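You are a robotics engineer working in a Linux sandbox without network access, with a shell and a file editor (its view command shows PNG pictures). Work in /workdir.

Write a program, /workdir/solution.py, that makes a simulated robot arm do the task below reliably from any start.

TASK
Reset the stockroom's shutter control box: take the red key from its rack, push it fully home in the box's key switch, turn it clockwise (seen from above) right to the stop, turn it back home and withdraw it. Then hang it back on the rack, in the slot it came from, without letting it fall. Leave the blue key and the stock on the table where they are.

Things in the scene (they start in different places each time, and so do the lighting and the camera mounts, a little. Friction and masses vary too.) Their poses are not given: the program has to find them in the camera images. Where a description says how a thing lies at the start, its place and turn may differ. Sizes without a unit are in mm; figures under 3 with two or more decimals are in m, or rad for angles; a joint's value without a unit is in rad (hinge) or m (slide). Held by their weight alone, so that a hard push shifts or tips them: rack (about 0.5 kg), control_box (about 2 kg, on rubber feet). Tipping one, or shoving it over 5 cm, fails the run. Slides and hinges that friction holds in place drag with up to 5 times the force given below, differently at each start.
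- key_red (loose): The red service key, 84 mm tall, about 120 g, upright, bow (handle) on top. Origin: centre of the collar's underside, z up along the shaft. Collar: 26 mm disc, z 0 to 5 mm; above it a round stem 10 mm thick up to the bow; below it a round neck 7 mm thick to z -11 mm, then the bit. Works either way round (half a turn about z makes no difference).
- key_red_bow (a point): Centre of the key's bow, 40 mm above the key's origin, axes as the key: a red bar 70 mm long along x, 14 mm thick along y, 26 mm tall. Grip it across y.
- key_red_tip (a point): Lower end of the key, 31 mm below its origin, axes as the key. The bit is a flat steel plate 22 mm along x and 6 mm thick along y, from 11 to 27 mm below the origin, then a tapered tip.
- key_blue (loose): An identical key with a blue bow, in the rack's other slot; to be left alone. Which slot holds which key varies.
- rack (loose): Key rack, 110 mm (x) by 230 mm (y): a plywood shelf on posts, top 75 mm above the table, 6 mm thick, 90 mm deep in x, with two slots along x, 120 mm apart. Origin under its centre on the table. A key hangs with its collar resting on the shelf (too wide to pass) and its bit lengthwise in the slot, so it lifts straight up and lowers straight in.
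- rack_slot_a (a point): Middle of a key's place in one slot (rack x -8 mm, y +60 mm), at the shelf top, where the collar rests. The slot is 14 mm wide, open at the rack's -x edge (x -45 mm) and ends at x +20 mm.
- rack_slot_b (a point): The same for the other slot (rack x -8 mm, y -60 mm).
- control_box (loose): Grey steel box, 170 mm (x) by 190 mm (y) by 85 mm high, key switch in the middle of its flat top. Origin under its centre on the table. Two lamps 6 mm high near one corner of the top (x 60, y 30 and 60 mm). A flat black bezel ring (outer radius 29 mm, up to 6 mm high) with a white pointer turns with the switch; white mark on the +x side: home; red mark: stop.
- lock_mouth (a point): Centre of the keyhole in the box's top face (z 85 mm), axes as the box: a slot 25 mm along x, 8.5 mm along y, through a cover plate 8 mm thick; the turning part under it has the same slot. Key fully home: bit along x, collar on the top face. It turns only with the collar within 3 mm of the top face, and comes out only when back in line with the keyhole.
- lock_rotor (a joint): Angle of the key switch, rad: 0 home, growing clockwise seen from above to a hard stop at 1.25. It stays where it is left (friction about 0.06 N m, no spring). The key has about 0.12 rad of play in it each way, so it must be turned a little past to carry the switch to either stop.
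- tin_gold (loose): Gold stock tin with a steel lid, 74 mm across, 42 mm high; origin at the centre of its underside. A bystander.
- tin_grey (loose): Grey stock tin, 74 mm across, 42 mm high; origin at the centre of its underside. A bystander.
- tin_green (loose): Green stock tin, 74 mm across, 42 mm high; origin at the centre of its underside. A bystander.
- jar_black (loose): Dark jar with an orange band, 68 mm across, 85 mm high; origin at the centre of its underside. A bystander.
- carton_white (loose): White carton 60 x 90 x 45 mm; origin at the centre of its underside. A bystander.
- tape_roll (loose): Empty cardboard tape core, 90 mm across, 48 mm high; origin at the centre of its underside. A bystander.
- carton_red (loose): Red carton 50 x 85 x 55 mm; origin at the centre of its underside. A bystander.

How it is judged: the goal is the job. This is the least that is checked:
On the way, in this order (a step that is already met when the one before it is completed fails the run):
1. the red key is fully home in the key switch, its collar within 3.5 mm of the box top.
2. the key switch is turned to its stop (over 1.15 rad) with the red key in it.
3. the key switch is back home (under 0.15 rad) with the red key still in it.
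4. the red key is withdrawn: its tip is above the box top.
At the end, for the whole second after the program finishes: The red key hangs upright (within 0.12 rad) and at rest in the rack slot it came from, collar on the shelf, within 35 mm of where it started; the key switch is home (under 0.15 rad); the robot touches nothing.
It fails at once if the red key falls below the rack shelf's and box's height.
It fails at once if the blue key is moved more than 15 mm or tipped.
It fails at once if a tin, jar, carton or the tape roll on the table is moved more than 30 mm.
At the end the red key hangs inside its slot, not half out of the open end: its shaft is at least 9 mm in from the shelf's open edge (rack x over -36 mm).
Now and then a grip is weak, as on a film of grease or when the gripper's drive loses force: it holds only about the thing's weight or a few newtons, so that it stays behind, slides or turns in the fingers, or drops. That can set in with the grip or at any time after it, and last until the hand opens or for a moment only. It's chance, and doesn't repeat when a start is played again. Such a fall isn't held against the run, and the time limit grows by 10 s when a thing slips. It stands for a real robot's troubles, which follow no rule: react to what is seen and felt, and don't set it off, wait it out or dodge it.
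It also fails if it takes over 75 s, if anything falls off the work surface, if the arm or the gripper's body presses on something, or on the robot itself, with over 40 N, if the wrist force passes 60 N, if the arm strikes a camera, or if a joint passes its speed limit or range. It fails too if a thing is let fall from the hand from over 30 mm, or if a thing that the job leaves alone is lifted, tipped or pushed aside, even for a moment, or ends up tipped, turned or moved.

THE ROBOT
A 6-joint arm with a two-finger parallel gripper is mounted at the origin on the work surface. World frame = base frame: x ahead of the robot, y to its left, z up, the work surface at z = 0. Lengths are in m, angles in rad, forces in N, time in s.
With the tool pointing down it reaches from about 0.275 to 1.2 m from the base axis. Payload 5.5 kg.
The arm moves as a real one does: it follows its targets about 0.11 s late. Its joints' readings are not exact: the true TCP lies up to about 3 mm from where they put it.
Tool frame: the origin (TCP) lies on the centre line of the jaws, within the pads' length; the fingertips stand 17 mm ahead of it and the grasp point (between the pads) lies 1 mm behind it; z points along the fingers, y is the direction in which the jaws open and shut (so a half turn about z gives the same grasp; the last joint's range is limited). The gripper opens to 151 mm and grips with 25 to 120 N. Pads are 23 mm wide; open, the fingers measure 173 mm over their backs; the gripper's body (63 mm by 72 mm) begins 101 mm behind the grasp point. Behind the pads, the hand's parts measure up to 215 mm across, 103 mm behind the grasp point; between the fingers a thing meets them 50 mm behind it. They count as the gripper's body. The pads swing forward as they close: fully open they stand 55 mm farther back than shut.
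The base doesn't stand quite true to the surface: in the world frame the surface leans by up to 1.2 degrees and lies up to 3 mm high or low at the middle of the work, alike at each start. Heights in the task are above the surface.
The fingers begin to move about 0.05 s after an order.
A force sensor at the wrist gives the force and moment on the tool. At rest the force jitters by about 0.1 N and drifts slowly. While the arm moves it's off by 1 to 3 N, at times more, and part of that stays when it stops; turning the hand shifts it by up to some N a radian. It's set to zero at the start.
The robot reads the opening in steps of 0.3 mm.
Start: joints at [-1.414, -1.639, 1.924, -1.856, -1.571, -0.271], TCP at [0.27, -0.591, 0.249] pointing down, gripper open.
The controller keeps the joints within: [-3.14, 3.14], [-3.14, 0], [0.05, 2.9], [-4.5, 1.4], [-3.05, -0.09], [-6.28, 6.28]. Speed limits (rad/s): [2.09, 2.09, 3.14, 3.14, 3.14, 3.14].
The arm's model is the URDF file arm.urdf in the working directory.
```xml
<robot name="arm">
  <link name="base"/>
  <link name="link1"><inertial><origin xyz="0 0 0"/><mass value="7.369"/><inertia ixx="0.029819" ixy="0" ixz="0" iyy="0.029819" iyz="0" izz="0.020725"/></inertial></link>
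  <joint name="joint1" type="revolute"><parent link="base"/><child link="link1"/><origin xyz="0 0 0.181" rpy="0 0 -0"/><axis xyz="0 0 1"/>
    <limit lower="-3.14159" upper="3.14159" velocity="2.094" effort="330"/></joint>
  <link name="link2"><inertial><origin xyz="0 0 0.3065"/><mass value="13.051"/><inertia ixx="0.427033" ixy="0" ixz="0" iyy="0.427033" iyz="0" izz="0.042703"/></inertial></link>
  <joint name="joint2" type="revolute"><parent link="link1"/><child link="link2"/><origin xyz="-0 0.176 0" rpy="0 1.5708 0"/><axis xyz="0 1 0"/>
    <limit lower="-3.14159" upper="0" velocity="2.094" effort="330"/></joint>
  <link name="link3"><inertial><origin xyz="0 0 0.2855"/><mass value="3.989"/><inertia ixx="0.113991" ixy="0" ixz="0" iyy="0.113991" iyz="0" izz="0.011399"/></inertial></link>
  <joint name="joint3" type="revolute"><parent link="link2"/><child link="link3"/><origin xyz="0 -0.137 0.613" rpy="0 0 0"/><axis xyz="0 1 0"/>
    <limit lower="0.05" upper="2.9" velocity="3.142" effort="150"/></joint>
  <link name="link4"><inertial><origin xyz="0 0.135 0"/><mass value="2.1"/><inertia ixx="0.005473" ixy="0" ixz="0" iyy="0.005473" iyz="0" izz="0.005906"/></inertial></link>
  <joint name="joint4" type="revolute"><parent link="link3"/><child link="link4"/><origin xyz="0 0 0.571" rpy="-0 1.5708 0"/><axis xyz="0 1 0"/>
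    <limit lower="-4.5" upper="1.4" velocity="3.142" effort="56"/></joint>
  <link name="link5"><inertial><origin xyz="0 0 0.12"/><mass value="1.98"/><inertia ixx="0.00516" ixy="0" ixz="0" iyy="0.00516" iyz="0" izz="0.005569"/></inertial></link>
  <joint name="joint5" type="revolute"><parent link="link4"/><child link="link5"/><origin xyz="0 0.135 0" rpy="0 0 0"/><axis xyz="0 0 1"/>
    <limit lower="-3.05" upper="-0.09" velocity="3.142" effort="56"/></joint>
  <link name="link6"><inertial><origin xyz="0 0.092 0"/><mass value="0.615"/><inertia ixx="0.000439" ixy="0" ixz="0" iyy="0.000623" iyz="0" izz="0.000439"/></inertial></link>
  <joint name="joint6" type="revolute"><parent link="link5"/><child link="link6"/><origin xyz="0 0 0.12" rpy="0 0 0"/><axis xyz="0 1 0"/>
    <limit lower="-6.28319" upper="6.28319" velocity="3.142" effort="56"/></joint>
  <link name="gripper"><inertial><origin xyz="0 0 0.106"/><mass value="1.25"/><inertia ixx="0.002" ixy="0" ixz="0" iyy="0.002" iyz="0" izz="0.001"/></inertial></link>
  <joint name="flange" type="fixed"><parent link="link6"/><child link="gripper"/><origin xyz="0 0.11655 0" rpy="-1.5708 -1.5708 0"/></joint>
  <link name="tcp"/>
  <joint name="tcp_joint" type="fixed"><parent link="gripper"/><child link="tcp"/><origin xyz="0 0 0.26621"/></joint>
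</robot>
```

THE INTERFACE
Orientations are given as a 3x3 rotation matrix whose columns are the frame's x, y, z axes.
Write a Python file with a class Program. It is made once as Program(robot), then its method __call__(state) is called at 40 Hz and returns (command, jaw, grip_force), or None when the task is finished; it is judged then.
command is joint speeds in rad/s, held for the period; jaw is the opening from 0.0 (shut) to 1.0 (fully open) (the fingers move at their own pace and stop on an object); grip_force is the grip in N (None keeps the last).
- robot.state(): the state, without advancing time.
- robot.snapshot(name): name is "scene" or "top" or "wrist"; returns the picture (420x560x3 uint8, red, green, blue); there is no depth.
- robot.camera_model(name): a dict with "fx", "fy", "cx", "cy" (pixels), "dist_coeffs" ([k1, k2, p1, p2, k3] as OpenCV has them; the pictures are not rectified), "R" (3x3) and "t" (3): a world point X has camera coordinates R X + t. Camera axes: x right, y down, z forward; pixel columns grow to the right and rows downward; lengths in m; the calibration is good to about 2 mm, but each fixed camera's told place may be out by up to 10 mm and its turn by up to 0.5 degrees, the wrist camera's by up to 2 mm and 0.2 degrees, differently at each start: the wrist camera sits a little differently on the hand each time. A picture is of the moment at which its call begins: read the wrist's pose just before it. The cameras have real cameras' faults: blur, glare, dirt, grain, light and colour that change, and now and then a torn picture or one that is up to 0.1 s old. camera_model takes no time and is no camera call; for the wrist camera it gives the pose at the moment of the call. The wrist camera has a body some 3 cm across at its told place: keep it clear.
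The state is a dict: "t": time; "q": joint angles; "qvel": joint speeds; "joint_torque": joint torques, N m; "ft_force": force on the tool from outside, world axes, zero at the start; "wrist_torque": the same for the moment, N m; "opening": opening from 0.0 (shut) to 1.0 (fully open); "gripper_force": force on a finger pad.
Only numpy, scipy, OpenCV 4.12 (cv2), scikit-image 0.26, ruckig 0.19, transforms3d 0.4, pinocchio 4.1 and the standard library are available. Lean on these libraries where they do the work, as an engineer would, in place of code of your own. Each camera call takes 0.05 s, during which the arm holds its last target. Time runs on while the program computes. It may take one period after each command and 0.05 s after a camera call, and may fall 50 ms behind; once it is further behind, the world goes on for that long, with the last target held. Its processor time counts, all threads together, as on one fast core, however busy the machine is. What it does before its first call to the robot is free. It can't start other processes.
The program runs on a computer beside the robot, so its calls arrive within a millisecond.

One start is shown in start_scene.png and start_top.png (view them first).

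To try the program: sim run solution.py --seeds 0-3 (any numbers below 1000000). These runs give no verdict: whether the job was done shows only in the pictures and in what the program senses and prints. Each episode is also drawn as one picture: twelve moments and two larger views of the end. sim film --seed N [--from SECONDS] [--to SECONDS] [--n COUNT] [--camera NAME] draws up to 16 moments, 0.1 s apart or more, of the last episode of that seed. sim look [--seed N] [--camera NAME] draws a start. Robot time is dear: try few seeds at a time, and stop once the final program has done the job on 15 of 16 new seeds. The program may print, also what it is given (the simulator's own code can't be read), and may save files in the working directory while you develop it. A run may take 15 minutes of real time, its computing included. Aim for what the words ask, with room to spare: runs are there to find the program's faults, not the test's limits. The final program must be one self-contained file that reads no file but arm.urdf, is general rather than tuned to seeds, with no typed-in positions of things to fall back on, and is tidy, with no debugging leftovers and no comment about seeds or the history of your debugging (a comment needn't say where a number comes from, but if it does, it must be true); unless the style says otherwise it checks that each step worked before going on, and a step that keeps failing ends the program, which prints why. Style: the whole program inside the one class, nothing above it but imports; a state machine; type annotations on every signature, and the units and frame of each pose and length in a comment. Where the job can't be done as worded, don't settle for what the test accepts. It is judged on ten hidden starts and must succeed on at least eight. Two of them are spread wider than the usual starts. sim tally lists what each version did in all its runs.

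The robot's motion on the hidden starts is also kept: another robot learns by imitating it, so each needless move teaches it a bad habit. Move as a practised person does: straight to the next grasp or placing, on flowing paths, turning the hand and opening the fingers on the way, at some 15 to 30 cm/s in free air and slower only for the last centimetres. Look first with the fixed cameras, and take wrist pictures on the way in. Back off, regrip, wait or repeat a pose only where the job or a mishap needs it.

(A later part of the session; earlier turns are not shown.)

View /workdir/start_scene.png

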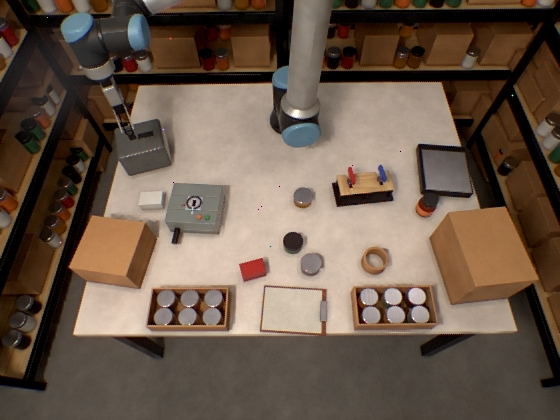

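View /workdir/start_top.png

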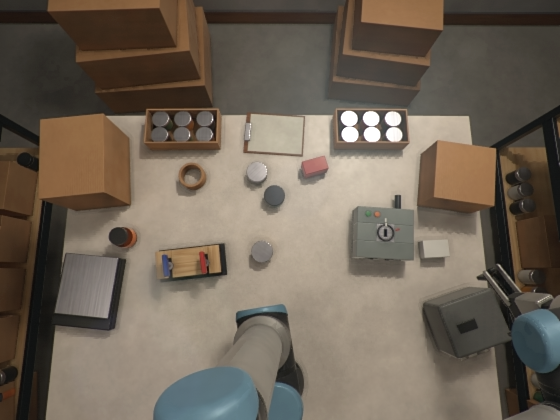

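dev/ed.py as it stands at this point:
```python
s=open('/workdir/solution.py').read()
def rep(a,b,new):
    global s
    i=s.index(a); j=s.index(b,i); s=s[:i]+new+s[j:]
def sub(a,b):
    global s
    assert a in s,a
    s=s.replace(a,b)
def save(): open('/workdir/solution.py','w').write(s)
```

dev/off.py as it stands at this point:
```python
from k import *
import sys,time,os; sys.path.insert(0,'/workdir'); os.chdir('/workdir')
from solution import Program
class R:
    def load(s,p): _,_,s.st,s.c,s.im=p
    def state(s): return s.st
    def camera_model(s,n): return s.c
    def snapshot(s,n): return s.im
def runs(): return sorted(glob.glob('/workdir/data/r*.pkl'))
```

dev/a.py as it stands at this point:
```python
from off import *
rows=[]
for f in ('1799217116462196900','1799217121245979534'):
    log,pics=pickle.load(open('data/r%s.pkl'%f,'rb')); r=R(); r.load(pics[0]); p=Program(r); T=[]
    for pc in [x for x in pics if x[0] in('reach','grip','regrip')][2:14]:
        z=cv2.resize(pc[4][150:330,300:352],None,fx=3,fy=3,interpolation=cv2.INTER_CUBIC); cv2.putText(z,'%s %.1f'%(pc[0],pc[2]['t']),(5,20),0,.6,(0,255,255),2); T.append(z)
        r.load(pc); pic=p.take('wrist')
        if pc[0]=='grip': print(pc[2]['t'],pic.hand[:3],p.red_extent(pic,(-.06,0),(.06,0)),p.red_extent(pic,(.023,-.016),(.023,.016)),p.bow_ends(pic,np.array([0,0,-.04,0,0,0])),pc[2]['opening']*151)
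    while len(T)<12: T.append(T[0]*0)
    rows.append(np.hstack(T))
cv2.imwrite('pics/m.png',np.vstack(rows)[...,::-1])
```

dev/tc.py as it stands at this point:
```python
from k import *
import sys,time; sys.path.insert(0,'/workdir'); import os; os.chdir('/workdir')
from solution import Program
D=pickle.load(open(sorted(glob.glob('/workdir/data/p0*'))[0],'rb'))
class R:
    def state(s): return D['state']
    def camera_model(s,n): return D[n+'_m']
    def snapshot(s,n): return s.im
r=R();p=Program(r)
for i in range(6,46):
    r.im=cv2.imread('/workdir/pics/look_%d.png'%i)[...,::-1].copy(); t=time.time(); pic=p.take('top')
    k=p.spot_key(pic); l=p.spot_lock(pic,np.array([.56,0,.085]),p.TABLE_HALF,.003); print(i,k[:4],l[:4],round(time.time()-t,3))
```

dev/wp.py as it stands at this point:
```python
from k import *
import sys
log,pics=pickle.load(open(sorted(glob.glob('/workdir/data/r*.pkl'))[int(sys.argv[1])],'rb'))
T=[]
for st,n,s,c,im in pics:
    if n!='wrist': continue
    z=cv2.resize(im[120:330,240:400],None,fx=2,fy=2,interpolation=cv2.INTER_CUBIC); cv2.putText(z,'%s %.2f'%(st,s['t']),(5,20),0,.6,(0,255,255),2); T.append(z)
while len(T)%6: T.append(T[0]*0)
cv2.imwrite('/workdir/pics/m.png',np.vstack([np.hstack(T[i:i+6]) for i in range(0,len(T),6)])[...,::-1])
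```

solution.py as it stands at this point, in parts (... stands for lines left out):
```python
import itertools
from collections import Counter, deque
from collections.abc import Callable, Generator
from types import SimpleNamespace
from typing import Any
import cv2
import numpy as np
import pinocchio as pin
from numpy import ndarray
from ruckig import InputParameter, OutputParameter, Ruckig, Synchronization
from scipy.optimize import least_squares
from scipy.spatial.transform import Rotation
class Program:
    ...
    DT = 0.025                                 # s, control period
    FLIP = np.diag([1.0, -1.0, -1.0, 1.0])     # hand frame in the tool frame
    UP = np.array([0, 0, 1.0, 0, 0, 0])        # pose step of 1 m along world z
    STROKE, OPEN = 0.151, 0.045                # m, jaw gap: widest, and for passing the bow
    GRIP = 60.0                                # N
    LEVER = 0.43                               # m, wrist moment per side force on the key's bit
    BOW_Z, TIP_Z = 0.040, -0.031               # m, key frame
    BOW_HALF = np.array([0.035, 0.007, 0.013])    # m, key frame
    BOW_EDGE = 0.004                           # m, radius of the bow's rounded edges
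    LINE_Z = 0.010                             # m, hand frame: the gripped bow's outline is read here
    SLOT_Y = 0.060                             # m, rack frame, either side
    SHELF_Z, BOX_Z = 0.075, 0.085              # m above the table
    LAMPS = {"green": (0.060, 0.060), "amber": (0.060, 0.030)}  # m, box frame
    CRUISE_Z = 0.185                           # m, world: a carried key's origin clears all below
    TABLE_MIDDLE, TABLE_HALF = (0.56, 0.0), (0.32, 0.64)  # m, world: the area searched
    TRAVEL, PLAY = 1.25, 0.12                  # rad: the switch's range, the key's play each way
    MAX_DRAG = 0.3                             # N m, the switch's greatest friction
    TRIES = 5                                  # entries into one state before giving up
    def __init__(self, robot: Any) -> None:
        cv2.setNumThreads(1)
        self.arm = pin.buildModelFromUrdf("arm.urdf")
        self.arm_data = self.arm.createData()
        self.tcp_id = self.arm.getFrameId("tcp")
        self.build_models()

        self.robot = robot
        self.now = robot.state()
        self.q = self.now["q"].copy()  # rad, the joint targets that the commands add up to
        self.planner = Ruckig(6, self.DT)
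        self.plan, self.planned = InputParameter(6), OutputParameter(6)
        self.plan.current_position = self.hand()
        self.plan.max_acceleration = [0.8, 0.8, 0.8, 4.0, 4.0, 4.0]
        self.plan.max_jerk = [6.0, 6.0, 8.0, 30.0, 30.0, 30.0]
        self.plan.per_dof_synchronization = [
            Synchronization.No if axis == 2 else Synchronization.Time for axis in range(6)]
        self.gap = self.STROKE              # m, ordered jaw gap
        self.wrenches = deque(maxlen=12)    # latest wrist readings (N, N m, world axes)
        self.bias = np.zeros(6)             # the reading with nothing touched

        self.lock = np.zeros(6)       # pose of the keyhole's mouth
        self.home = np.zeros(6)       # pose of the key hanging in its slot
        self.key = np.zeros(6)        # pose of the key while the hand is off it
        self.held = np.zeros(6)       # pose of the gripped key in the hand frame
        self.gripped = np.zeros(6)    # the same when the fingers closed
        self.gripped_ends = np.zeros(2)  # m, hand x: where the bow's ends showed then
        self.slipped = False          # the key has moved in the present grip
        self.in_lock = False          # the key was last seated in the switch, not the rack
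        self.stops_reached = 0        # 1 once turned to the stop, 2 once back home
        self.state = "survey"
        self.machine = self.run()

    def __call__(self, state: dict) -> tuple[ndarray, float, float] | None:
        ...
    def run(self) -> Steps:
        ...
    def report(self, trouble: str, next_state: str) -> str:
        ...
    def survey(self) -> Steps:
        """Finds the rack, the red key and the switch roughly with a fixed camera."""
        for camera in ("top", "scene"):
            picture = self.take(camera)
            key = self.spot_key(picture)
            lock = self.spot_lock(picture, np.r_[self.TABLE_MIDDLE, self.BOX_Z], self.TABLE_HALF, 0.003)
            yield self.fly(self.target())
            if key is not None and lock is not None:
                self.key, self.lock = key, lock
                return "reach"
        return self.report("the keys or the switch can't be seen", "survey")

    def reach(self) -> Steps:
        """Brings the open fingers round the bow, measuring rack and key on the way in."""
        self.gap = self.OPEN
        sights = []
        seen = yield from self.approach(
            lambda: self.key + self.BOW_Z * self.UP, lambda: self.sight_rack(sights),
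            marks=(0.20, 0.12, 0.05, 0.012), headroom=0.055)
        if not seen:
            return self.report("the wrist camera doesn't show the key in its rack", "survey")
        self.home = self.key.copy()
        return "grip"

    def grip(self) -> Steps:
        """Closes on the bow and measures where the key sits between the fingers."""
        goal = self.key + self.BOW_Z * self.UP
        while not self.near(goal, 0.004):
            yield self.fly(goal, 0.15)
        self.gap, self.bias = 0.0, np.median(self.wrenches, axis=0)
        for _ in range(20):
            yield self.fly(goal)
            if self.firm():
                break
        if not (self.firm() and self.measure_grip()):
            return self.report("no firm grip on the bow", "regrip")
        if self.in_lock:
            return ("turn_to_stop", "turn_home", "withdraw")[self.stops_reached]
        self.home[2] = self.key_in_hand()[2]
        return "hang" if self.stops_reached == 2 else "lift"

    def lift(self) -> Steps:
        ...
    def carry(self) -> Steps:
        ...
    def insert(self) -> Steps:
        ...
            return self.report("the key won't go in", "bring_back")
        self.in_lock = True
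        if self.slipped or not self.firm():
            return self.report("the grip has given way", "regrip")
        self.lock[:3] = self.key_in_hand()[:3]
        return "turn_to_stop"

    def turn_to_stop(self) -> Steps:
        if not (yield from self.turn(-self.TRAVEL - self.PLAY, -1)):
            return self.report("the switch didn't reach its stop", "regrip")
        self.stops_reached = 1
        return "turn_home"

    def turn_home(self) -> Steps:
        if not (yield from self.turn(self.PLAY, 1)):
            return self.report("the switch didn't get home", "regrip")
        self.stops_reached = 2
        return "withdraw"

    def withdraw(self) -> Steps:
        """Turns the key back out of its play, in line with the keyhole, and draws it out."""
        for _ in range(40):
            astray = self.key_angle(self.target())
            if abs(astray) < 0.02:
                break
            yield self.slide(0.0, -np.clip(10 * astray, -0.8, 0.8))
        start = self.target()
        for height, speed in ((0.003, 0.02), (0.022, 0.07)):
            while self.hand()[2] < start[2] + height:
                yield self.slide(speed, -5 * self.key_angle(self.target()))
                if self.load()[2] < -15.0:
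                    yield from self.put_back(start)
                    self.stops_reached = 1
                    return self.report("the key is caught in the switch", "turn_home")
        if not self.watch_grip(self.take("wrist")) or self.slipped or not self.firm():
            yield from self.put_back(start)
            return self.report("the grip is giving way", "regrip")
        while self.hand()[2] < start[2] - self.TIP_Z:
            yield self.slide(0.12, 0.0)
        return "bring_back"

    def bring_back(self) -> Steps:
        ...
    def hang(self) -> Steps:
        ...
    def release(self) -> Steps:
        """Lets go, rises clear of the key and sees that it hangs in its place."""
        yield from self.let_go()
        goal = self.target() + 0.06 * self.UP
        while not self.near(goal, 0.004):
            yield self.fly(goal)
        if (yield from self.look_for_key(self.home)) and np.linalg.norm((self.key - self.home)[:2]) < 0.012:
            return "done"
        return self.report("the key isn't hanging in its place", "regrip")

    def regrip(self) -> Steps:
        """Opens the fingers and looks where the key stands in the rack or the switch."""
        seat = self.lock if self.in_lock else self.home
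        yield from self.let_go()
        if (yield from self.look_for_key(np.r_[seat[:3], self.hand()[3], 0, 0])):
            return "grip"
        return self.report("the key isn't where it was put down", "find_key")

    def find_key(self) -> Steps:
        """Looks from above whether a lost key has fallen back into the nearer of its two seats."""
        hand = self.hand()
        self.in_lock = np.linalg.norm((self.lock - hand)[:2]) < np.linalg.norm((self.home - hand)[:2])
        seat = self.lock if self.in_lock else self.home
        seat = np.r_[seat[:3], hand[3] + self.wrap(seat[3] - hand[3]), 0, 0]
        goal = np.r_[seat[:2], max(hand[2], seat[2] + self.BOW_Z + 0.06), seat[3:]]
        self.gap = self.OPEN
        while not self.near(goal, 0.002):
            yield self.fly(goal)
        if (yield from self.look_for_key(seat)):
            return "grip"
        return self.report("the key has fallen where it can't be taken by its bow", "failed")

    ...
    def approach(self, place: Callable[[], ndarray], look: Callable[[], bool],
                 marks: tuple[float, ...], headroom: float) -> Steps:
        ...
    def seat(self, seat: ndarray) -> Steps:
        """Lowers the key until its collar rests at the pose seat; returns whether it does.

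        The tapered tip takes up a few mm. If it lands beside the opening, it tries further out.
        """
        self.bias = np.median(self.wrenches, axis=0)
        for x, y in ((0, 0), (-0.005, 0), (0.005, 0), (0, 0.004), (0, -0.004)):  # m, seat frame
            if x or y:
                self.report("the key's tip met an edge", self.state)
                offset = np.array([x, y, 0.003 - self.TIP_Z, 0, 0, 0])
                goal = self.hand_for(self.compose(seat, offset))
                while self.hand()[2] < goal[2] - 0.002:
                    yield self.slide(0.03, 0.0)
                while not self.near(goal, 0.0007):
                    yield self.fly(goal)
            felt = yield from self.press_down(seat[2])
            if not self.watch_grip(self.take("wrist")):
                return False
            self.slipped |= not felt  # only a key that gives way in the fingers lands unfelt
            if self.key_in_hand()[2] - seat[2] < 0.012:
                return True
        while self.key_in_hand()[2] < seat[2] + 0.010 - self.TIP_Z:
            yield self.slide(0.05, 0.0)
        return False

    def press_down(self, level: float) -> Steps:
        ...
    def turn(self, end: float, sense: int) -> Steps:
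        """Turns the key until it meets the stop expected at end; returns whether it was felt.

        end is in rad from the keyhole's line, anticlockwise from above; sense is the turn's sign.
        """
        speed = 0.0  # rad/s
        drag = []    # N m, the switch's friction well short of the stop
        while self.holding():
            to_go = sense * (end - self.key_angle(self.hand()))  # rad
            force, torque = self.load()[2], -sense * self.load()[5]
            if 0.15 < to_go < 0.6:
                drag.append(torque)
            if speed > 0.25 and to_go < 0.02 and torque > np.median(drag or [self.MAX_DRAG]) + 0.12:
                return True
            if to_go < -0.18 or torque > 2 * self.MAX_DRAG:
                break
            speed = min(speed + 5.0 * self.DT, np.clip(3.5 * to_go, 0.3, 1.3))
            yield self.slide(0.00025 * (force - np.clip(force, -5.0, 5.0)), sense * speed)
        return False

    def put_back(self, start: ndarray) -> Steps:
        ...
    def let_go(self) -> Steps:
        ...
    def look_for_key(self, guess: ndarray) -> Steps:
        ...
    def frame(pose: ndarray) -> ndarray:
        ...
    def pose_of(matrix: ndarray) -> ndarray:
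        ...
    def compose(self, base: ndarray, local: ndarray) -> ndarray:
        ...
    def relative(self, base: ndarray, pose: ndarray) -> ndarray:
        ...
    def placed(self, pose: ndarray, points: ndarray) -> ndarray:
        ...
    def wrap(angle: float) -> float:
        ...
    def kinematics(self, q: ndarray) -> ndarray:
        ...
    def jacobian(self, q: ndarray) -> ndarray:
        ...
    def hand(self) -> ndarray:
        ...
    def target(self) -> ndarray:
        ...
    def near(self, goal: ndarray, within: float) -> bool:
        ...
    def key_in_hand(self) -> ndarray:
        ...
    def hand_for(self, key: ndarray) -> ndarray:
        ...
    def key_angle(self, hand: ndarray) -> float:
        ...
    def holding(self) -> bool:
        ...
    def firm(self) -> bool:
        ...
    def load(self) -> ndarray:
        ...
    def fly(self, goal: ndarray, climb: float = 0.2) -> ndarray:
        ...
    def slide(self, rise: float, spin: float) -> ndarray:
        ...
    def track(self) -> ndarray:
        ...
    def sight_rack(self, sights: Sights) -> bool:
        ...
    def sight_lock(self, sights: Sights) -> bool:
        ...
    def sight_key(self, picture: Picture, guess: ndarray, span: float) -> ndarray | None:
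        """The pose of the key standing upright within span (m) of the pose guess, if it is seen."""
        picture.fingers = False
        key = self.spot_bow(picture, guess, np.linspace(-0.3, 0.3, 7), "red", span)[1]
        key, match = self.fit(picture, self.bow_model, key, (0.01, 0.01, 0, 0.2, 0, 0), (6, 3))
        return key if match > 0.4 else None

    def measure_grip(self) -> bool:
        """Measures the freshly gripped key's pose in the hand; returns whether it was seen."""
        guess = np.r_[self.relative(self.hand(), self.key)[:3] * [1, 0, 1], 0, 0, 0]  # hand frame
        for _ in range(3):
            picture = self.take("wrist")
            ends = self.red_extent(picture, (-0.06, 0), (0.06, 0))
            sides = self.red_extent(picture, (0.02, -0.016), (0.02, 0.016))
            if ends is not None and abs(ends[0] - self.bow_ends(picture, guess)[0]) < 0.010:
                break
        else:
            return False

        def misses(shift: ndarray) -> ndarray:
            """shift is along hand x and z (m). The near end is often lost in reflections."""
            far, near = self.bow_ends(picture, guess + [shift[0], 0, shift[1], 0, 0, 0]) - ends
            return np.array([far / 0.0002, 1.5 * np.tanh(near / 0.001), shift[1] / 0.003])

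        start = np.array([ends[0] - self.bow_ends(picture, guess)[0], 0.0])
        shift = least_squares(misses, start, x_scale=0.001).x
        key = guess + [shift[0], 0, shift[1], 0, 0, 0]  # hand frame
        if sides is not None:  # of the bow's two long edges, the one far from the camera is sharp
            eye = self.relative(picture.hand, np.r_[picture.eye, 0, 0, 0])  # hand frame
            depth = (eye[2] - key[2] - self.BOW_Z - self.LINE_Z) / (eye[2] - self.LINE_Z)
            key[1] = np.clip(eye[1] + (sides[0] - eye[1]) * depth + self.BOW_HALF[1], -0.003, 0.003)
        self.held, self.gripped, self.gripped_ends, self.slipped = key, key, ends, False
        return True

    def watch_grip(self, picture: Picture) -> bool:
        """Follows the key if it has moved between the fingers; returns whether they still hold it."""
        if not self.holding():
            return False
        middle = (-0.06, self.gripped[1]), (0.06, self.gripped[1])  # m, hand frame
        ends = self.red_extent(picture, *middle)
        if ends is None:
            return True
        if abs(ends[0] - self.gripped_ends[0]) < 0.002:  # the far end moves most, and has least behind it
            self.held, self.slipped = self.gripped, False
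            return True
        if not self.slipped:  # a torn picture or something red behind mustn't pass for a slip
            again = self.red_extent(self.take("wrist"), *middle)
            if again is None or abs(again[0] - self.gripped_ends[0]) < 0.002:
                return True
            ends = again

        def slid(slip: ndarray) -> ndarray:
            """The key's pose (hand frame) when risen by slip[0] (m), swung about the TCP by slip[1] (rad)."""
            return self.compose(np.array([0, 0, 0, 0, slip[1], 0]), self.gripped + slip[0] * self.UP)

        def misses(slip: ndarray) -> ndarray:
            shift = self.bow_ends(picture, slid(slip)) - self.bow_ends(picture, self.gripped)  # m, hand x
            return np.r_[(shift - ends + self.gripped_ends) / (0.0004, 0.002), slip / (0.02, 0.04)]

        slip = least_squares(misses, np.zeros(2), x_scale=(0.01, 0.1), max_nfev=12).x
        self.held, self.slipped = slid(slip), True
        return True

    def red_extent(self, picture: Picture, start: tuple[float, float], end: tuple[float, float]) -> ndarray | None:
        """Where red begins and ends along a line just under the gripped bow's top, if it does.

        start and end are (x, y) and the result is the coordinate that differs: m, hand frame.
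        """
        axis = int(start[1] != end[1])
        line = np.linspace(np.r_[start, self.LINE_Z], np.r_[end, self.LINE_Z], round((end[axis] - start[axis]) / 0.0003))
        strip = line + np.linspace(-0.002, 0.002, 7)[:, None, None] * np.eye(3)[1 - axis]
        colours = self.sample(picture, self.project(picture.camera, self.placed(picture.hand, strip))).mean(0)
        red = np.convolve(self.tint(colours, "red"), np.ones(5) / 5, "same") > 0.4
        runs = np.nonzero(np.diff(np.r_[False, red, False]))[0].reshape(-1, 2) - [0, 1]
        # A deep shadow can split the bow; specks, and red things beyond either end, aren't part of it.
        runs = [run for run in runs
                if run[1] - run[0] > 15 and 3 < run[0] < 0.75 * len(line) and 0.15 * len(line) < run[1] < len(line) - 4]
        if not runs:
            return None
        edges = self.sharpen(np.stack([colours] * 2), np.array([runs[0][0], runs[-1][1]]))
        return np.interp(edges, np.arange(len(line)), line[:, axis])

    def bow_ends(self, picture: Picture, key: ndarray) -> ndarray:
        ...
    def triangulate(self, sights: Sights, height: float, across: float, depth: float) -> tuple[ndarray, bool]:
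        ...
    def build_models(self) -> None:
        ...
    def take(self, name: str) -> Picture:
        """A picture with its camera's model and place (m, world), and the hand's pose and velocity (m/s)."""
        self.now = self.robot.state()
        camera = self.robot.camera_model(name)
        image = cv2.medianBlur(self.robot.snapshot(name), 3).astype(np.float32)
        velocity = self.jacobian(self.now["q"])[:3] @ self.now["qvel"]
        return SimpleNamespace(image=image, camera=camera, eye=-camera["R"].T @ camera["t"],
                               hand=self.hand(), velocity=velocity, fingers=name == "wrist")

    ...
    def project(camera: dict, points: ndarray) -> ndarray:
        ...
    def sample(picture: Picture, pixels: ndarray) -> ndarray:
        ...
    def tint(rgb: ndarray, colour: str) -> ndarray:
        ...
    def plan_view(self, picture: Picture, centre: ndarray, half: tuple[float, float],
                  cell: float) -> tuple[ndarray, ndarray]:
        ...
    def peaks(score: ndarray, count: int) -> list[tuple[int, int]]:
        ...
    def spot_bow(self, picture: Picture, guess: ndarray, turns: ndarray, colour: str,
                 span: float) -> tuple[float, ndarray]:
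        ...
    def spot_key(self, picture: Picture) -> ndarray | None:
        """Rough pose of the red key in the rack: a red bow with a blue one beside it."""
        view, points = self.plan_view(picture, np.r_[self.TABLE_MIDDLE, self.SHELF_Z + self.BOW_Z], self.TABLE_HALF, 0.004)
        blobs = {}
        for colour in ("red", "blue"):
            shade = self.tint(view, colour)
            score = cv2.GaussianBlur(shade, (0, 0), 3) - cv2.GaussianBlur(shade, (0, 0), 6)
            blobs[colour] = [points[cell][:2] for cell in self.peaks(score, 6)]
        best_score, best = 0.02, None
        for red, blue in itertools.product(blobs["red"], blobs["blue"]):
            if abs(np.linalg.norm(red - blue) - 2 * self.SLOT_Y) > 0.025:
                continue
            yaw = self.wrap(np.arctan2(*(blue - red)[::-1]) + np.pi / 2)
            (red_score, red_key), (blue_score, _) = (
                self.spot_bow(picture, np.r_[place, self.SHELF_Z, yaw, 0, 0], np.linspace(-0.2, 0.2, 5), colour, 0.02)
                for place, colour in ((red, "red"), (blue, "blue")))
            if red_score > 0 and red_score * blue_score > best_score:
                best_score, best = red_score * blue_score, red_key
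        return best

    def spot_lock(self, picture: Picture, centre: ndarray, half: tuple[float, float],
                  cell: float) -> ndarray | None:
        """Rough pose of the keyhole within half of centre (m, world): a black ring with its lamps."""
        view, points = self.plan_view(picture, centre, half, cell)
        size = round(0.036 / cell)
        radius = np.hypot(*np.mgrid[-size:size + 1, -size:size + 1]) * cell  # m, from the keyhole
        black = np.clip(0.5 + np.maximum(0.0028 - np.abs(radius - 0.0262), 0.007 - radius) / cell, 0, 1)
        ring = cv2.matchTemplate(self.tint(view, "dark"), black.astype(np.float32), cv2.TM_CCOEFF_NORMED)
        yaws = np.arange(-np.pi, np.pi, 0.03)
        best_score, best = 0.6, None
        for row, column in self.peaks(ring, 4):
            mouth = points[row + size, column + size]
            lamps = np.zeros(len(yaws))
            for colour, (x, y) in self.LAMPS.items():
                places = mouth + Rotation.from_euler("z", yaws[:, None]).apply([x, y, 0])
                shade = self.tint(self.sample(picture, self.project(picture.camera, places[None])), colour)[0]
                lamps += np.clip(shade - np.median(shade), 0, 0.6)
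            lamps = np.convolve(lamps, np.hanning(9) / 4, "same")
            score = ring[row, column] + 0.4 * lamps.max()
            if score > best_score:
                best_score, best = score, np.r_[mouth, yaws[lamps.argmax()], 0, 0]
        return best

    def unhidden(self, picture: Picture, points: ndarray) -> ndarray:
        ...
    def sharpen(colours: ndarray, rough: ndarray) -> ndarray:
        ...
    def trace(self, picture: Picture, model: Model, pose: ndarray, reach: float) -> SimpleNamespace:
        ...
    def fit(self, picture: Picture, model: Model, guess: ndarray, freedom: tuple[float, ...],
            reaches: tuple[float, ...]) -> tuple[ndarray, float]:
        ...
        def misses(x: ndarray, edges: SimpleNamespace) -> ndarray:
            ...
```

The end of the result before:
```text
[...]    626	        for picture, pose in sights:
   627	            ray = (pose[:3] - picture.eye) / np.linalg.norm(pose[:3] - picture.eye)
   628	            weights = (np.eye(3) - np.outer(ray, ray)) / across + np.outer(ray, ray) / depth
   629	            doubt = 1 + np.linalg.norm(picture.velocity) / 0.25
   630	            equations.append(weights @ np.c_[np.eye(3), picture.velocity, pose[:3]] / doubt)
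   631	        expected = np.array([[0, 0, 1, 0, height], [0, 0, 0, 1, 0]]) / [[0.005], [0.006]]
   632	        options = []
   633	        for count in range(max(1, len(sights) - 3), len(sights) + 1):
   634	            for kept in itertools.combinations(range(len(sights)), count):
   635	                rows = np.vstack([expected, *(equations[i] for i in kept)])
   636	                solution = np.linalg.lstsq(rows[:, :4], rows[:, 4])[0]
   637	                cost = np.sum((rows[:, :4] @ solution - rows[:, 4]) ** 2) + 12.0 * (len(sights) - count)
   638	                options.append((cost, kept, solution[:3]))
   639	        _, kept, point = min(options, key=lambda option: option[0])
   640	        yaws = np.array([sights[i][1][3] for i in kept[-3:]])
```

```bash
cd /workdir/dev; python - <<'E'
from ed import *
sub("Finds the rack, the red key and the switch roughly","Finds the red key and the switch roughly")
sub("measuring rack and key on the way in","measuring the key on the way in")
sub('''        if not (self.firm() and self.measure_grip()):
            return self.report("no firm grip on the bow", "regrip")
''','''        if not self.firm():
            return self.report("no firm grip on the bow", "regrip")
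        self.measure_grip()
''')
rep("    def measure_grip","        def misses(shift",'''    def measure_grip(self) -> None:
        """Measures the freshly gripped key's pose in the hand, or keeps what was seen before the grip."""
        guess = np.r_[self.relative(self.hand(), self.key)[:3] * [1, 0, 1], 0, 0, 0]  # hand frame
        self.held, self.gripped, self.gripped_ends, self.slipped = guess, guess, None, False
        for _ in range(3):
            picture = self.take("wrist")
            ends = self.red_extent(picture, (-0.06, 0), (0.06, 0))
            if ends is not None and abs(ends[0] - self.bow_ends(picture, guess)[0]) < 0.010:
                break
        else:
            return

''')
sub('''        if sides is not None:  # of''','''        sides = self.red_extent(picture, (0.02, -0.016), (0.02, 0.016))
        if sides is not None:  # of''')
sub('''        self.held, self.gripped, self.gripped_ends, self.slipped = key, key, ends, False
        return True
''','''        self.held, self.gripped, self.gripped_ends = key, key, ends
''')
rep("    def watch_grip","        def slid(",'''    def watch_grip(self, picture: Picture, pressed: bool = False) -> bool:
        """Follows the key if it has moved between the fingers; returns whether they still hold it.

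        It goes by the bow's end far from the camera, which shows a slip most. Unless the key has
        been pressed on something, it can only have slid down, which moves that end toward +x.
        """
        if not self.holding():
            return False
        middle = (-0.06, self.gripped[1]), (0.06, self.gripped[1])  # m, hand frame
        for second_look in (False, True):  # a torn picture mustn't pass for a slip
            picture = self.take("wrist") if second_look else picture
            ends = self.red_extent(picture, *middle)
            if self.gripped_ends is None:
                self.gripped_ends = ends
            if ends is None:
                return True
            moved = ends[0] - self.gripped_ends[0]  # m, hand x
            if abs(moved) < 0.002:
                self.held, self.slipped = self.gripped, False
            if abs(moved) < 0.002 or (moved < 0 and not pressed):
                return True

''')
sub('''            if not self.watch_grip(self.take("wrist")):
                return False
            self.slipped |=''','''            if not self.watch_grip(self.take("wrist"), pressed=True):
                return False
            self.slipped |=''')
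sub("        self.gripped_ends = np.zeros(2)  # m, hand x: where the bow's ends showed then","        self.gripped_ends = None      # m, hand x: where the bow's two ends showed then")
rep("        # A deep shadow can split","        if not runs:",'''        if len(runs) and runs[0, 0] < 4 and runs[0, 1] > len(line) / 4:
            return None  # the bow merges with something red behind it
        # A deep shadow can split the bow; specks, and red things beyond either end, aren't part of it.
        runs = [(first, last) for first, last in runs
                if last - first > 15 and 4 <= first < 0.75 * len(line) and 0.15 * len(line) < last < len(line) - 4]
''')
sub('''    def red_extent(self, picture: Picture, start: tuple[float, float], end: tuple[float, float]) -> ndarray | None:''','''    def red_extent(self, picture: Picture, start: tuple[float, float],
                   end: tuple[float, float]) -> ndarray | None:''')
sub('''        line = np.linspace(np.r_[start, self.LINE_Z], np.r_[end, self.LINE_Z], round((end[axis] - start[axis]) / 0.0003))
''','''        count = round((end[axis] - start[axis]) / 0.0003)
        line = np.linspace(np.r_[start, self.LINE_Z], np.r_[end, self.LINE_Z], count)  # m, hand frame
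''')
sub("((0.003, 0.02), (0.022, 0.07)):","((0.004, 0.025), (0.022, 0.07)):  # m risen, m/s")
sub("self.load()[2] < -15.0","self.load()[2] < -10.0")
sub("np.median(drag or [self.MAX_DRAG])","np.percentile(drag or [self.MAX_DRAG], 75)")
sub('''    def turn_to_stop(self) -> Steps:
''','''    def turn_to_stop(self) -> Steps:
        """Turns the switch clockwise until its stop is felt."""
''')
sub('''    def turn_home(self) -> Steps:
''','''    def turn_home(self) -> Steps:
        """Turns the switch back until its home stop is felt."""
''')
rep("        self.gap = self.OPEN\n        while not self.near(goal, 0.002)",'        return self.report("the key has fallen','''        yield from self.let_go()
        if np.linalg.norm((seat - hand)[:2]) < 0.08:
            while not self.near(goal, 0.002):
                yield self.fly(goal)
            if (yield from self.look_for_key(seat)):
                return "grip"
''')
sub("Looks from above whether a lost key has fallen back into the nearer of its two seats.","Looks from above whether a key lost close to one of its two seats has fallen into it.")
save()
E
cat > a.py <<'E'
from off import *
src=open('solution.py').read().replace("            if score > best_score:\n                best_score, best = score, np.r_[mouth","            self.ls.append(score)\n            if score > best_score:\n                best_score, best = score, np.r_[mouth").replace("            if red_score > 0 and","            self.ks.append((red_score*blue_score,red_key))\n            if red_score > 0 and")
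g={};exec(src,g);P=g['Program']
D=pickle.load(open(sorted(glob.glob('data/p0*'))[0],'rb'))
def test(r):
    p=P(r);p.ls=[];p.ks=[];pic=p.take('top');k=p.spot_key(pic);l=p.spot_lock(pic,np.r_[p.TABLE_MIDDLE,.085],p.TABLE_HALF,.003)
    if k is None or l is None: return [0,0,0,0]
    ls=sorted(p.ls)[::-1]; return [ls[0],ls[1],max(s for s,_ in p.ks),max([s for s,x in p.ks if np.linalg.norm((x-k)[:2])>.03]+[0])]
r=R();T=[];S=[]
for i in range(6,46):
    r.load((0,0,D['state'],D['top_m'],cv2.imread('pics/look_%d.png'%i)[...,::-1].copy())); T.append(test(r))
for f in runs():
    r.load(pickle.load(open(f,'rb'))[1][0]); T.append(test(r))
for f in sorted(glob.glob('pics/scene_*.png')):
    r.load((0,0,D['state'],D['scene_m'],cv2.imread(f)[...,::-1].copy())); S.append(test(r))
for X in (np.array(T),np.array(S)): print(len(X),'lock best',np.sort(X[:,0])[:4],'2nd',np.sort(X[:,1])[-4:],'margin',np.sort(X[:,0]-X[:,1])[:4],'key',np.sort(X[:,2])[:4],'2nd',np.sort(X[:,3])[-3:])
E
cd ..; for s in $(seq 50 65); do mv $(sim look --seed $s --camera scene | cut -d' ' -f2) pics/scene_$s.png; done; cd dev; python a.py
```

```text
67 lock best [0.7275 0.7581 0.7916 0.8601] 2nd [0.5994 0.6007 0.636  0.636 ] margin [0.2022 0.2799 0.2953 0.32  ] key [0.0806 0.1602 0.342  0.3502] 2nd [0.0462 0.0471 0.0553]
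16 lock best [0.    0.    0.    0.843] 2nd [0.6059 0.6147 0.6192 0.6364] margin [0.     0.     0.     0.2441] key [0.     0.     0.     0.0647] 2nd [0.0397 0.0568 0.0777]
```

```bash
cd /workdir/dev; python - <<'E'
from ed import *
sub("best_score, best = 0.6, None","best_score, best = 0.68, None")
sub("best_score, best = 0.02, None","best_score, best = 0.06, None")
sub('''        for camera in ("top", "scene"):
            picture = self.take(camera)
            key = self.spot_key(picture)
            lock = self.spot_lock(picture, np.r_[self.TABLE_MIDDLE, self.BOX_Z], self.TABLE_HALF, 0.003)
''','''        key = lock = None
        for camera in ("top", "scene", "top"):
            picture = self.take(camera)
            if key is None:
                key = self.spot_key(picture)
            if lock is None:
                lock = self.spot_lock(picture, np.r_[self.TABLE_MIDDLE, self.BOX_Z], self.TABLE_HALF, 0.003)
''')
save()
E
cat > b.py <<'E'
from off import *
D=pickle.load(open(sorted(glob.glob('data/p0*'))[0],'rb')); r=R(); T=[]
for f in sorted(glob.glob('pics/scene_*.png')):
    r.load((0,0,D['state'],D['scene_m'],cv2.imread(f)[...,::-1].copy())); p=Program(r); pic=p.take('top')
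    k=p.spot_key(pic);l=p.spot_lock(pic,np.r_[p.TABLE_MIDDLE,.085],p.TABLE_HALF,.003)
    if k is None or l is None: print(f,k,l); T.append(cv2.resize(cv2.imread(f)[130:290,130:450],None,fx=3,fy=3))
cv2.imwrite('pics/m.png',np.vstack(T))
E
python b.py
```

View /workdir/pics/m.png

```text
pics/scene_55.png [ 0.502  -0.134   0.075  -0.2218  0.      0.    ] None
pics/scene_57.png None [ 0.432  -0.154   0.085   0.0984  0.      0.    ]
pics/scene_64.png [ 0.464  -0.234   0.075  -0.0629  0.      0.    ] None
```

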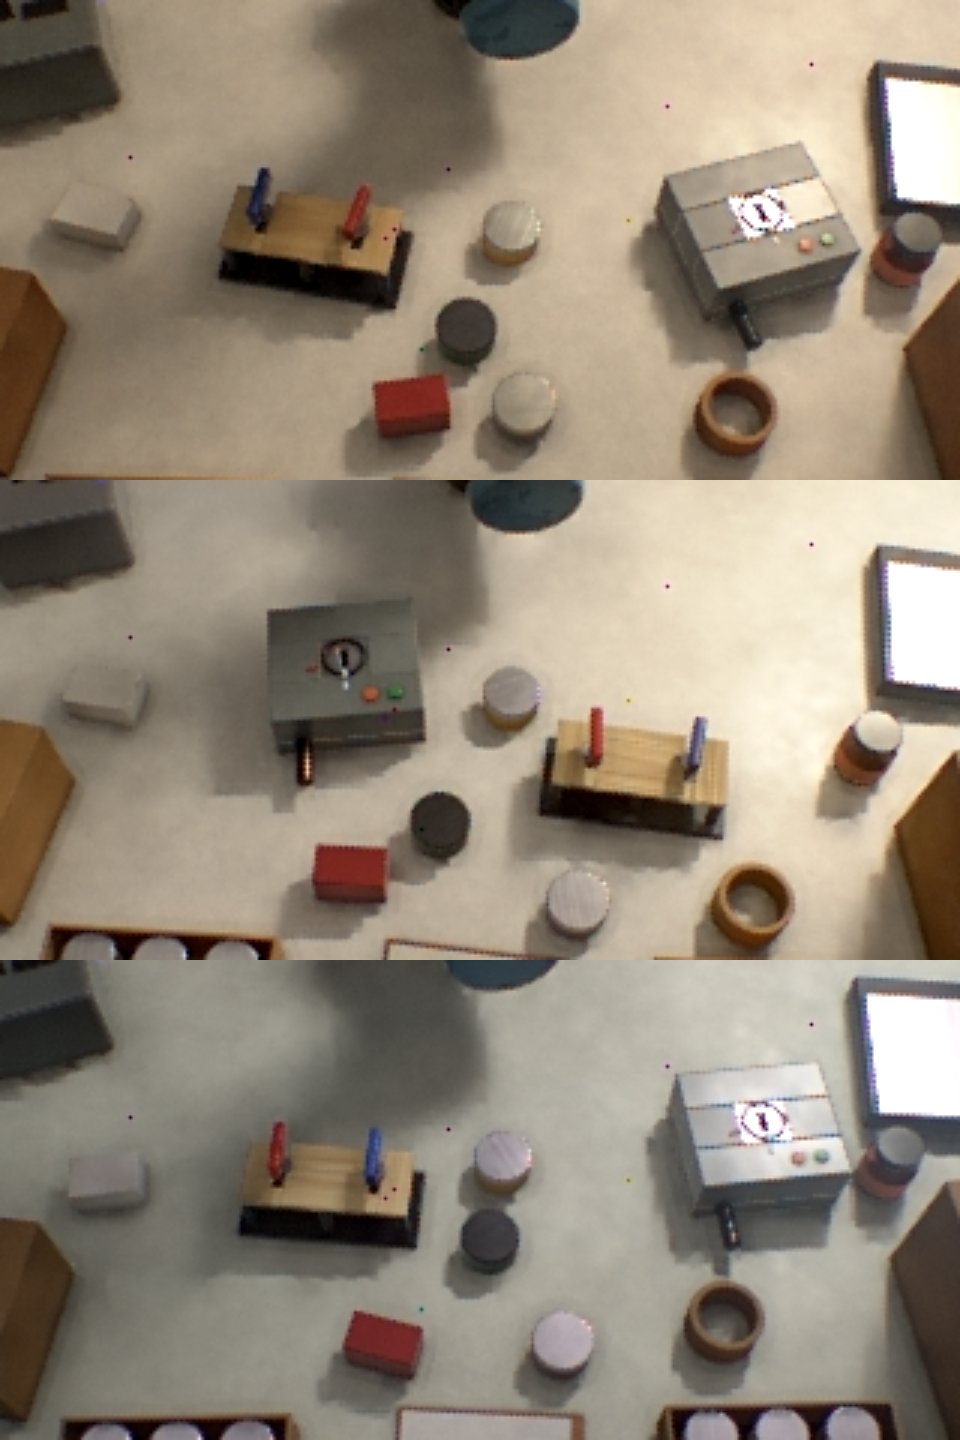

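```bash
cd /workdir/dev; python - <<'E'
from ed import *
sub('''        image = cv2.medianBlur(self.robot.snapshot(name), 3).astype(np.float32)
''','''        image = self.robot.snapshot(name).astype(np.float32)
        if name == "wrist":  # removes dead pixels; in the fixed views it would remove thin things too
            image = cv2.medianBlur(image, 3)
''')
sub('''        ring = cv2.matchTemplate(self.tint(view, "dark"), black.astype(np.float32), cv2.TM_CCOEFF_NORMED)
''','''        detail = [shade - cv2.GaussianBlur(shade, (0, 0), 0.008 / cell)
                  for shade in (self.tint(view, "dark"), black.astype(np.float32))]
        ring = cv2.matchTemplate(*detail, cv2.TM_CCOEFF_NORMED)
''')
sub("self.peaks(ring, 4)","self.peaks(ring, 6)")
save()
E
python a.py; python b.py 2>&1 | head -3; sed -i 's/^VAR=.*/VAR=[((.006,),.002)]/' ev2.py; python ev2.py
```

```text
67 lock best [0.9587 0.9607 1.0061 1.02  ] 2nd [0.6481 0.6494 0.6494 0.6637] margin [0.3375 0.4018 0.4121 0.4177] key [0.1151 0.1915 0.3566 0.3662] 2nd [0.0493 0.0502 0.056 ]
16 lock best [0.6897 0.7625 0.9961 1.035 ] 2nd [0.6329 0.6423 0.6579 0.6644] margin [0.2157 0.2456 0.4537 0.4777] key [0.0696 0.1242 0.1317 0.2327] 2nd [0.0663 0.0906 0.0953]
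Traceback (most recent call last):
  File "/workdir/dev/b.py", line 7, in <module>
    cv2.imwrite('pics/m.png',np.vstack(T))
((0.006,), 0.002) + [-1.  -0.8  0.   0.4  0.2] - [ 0.1 -0.1  0.4  0.1  0.1] sd [0.65 1.06 1.37 0.91 1.37] max 3.5
```

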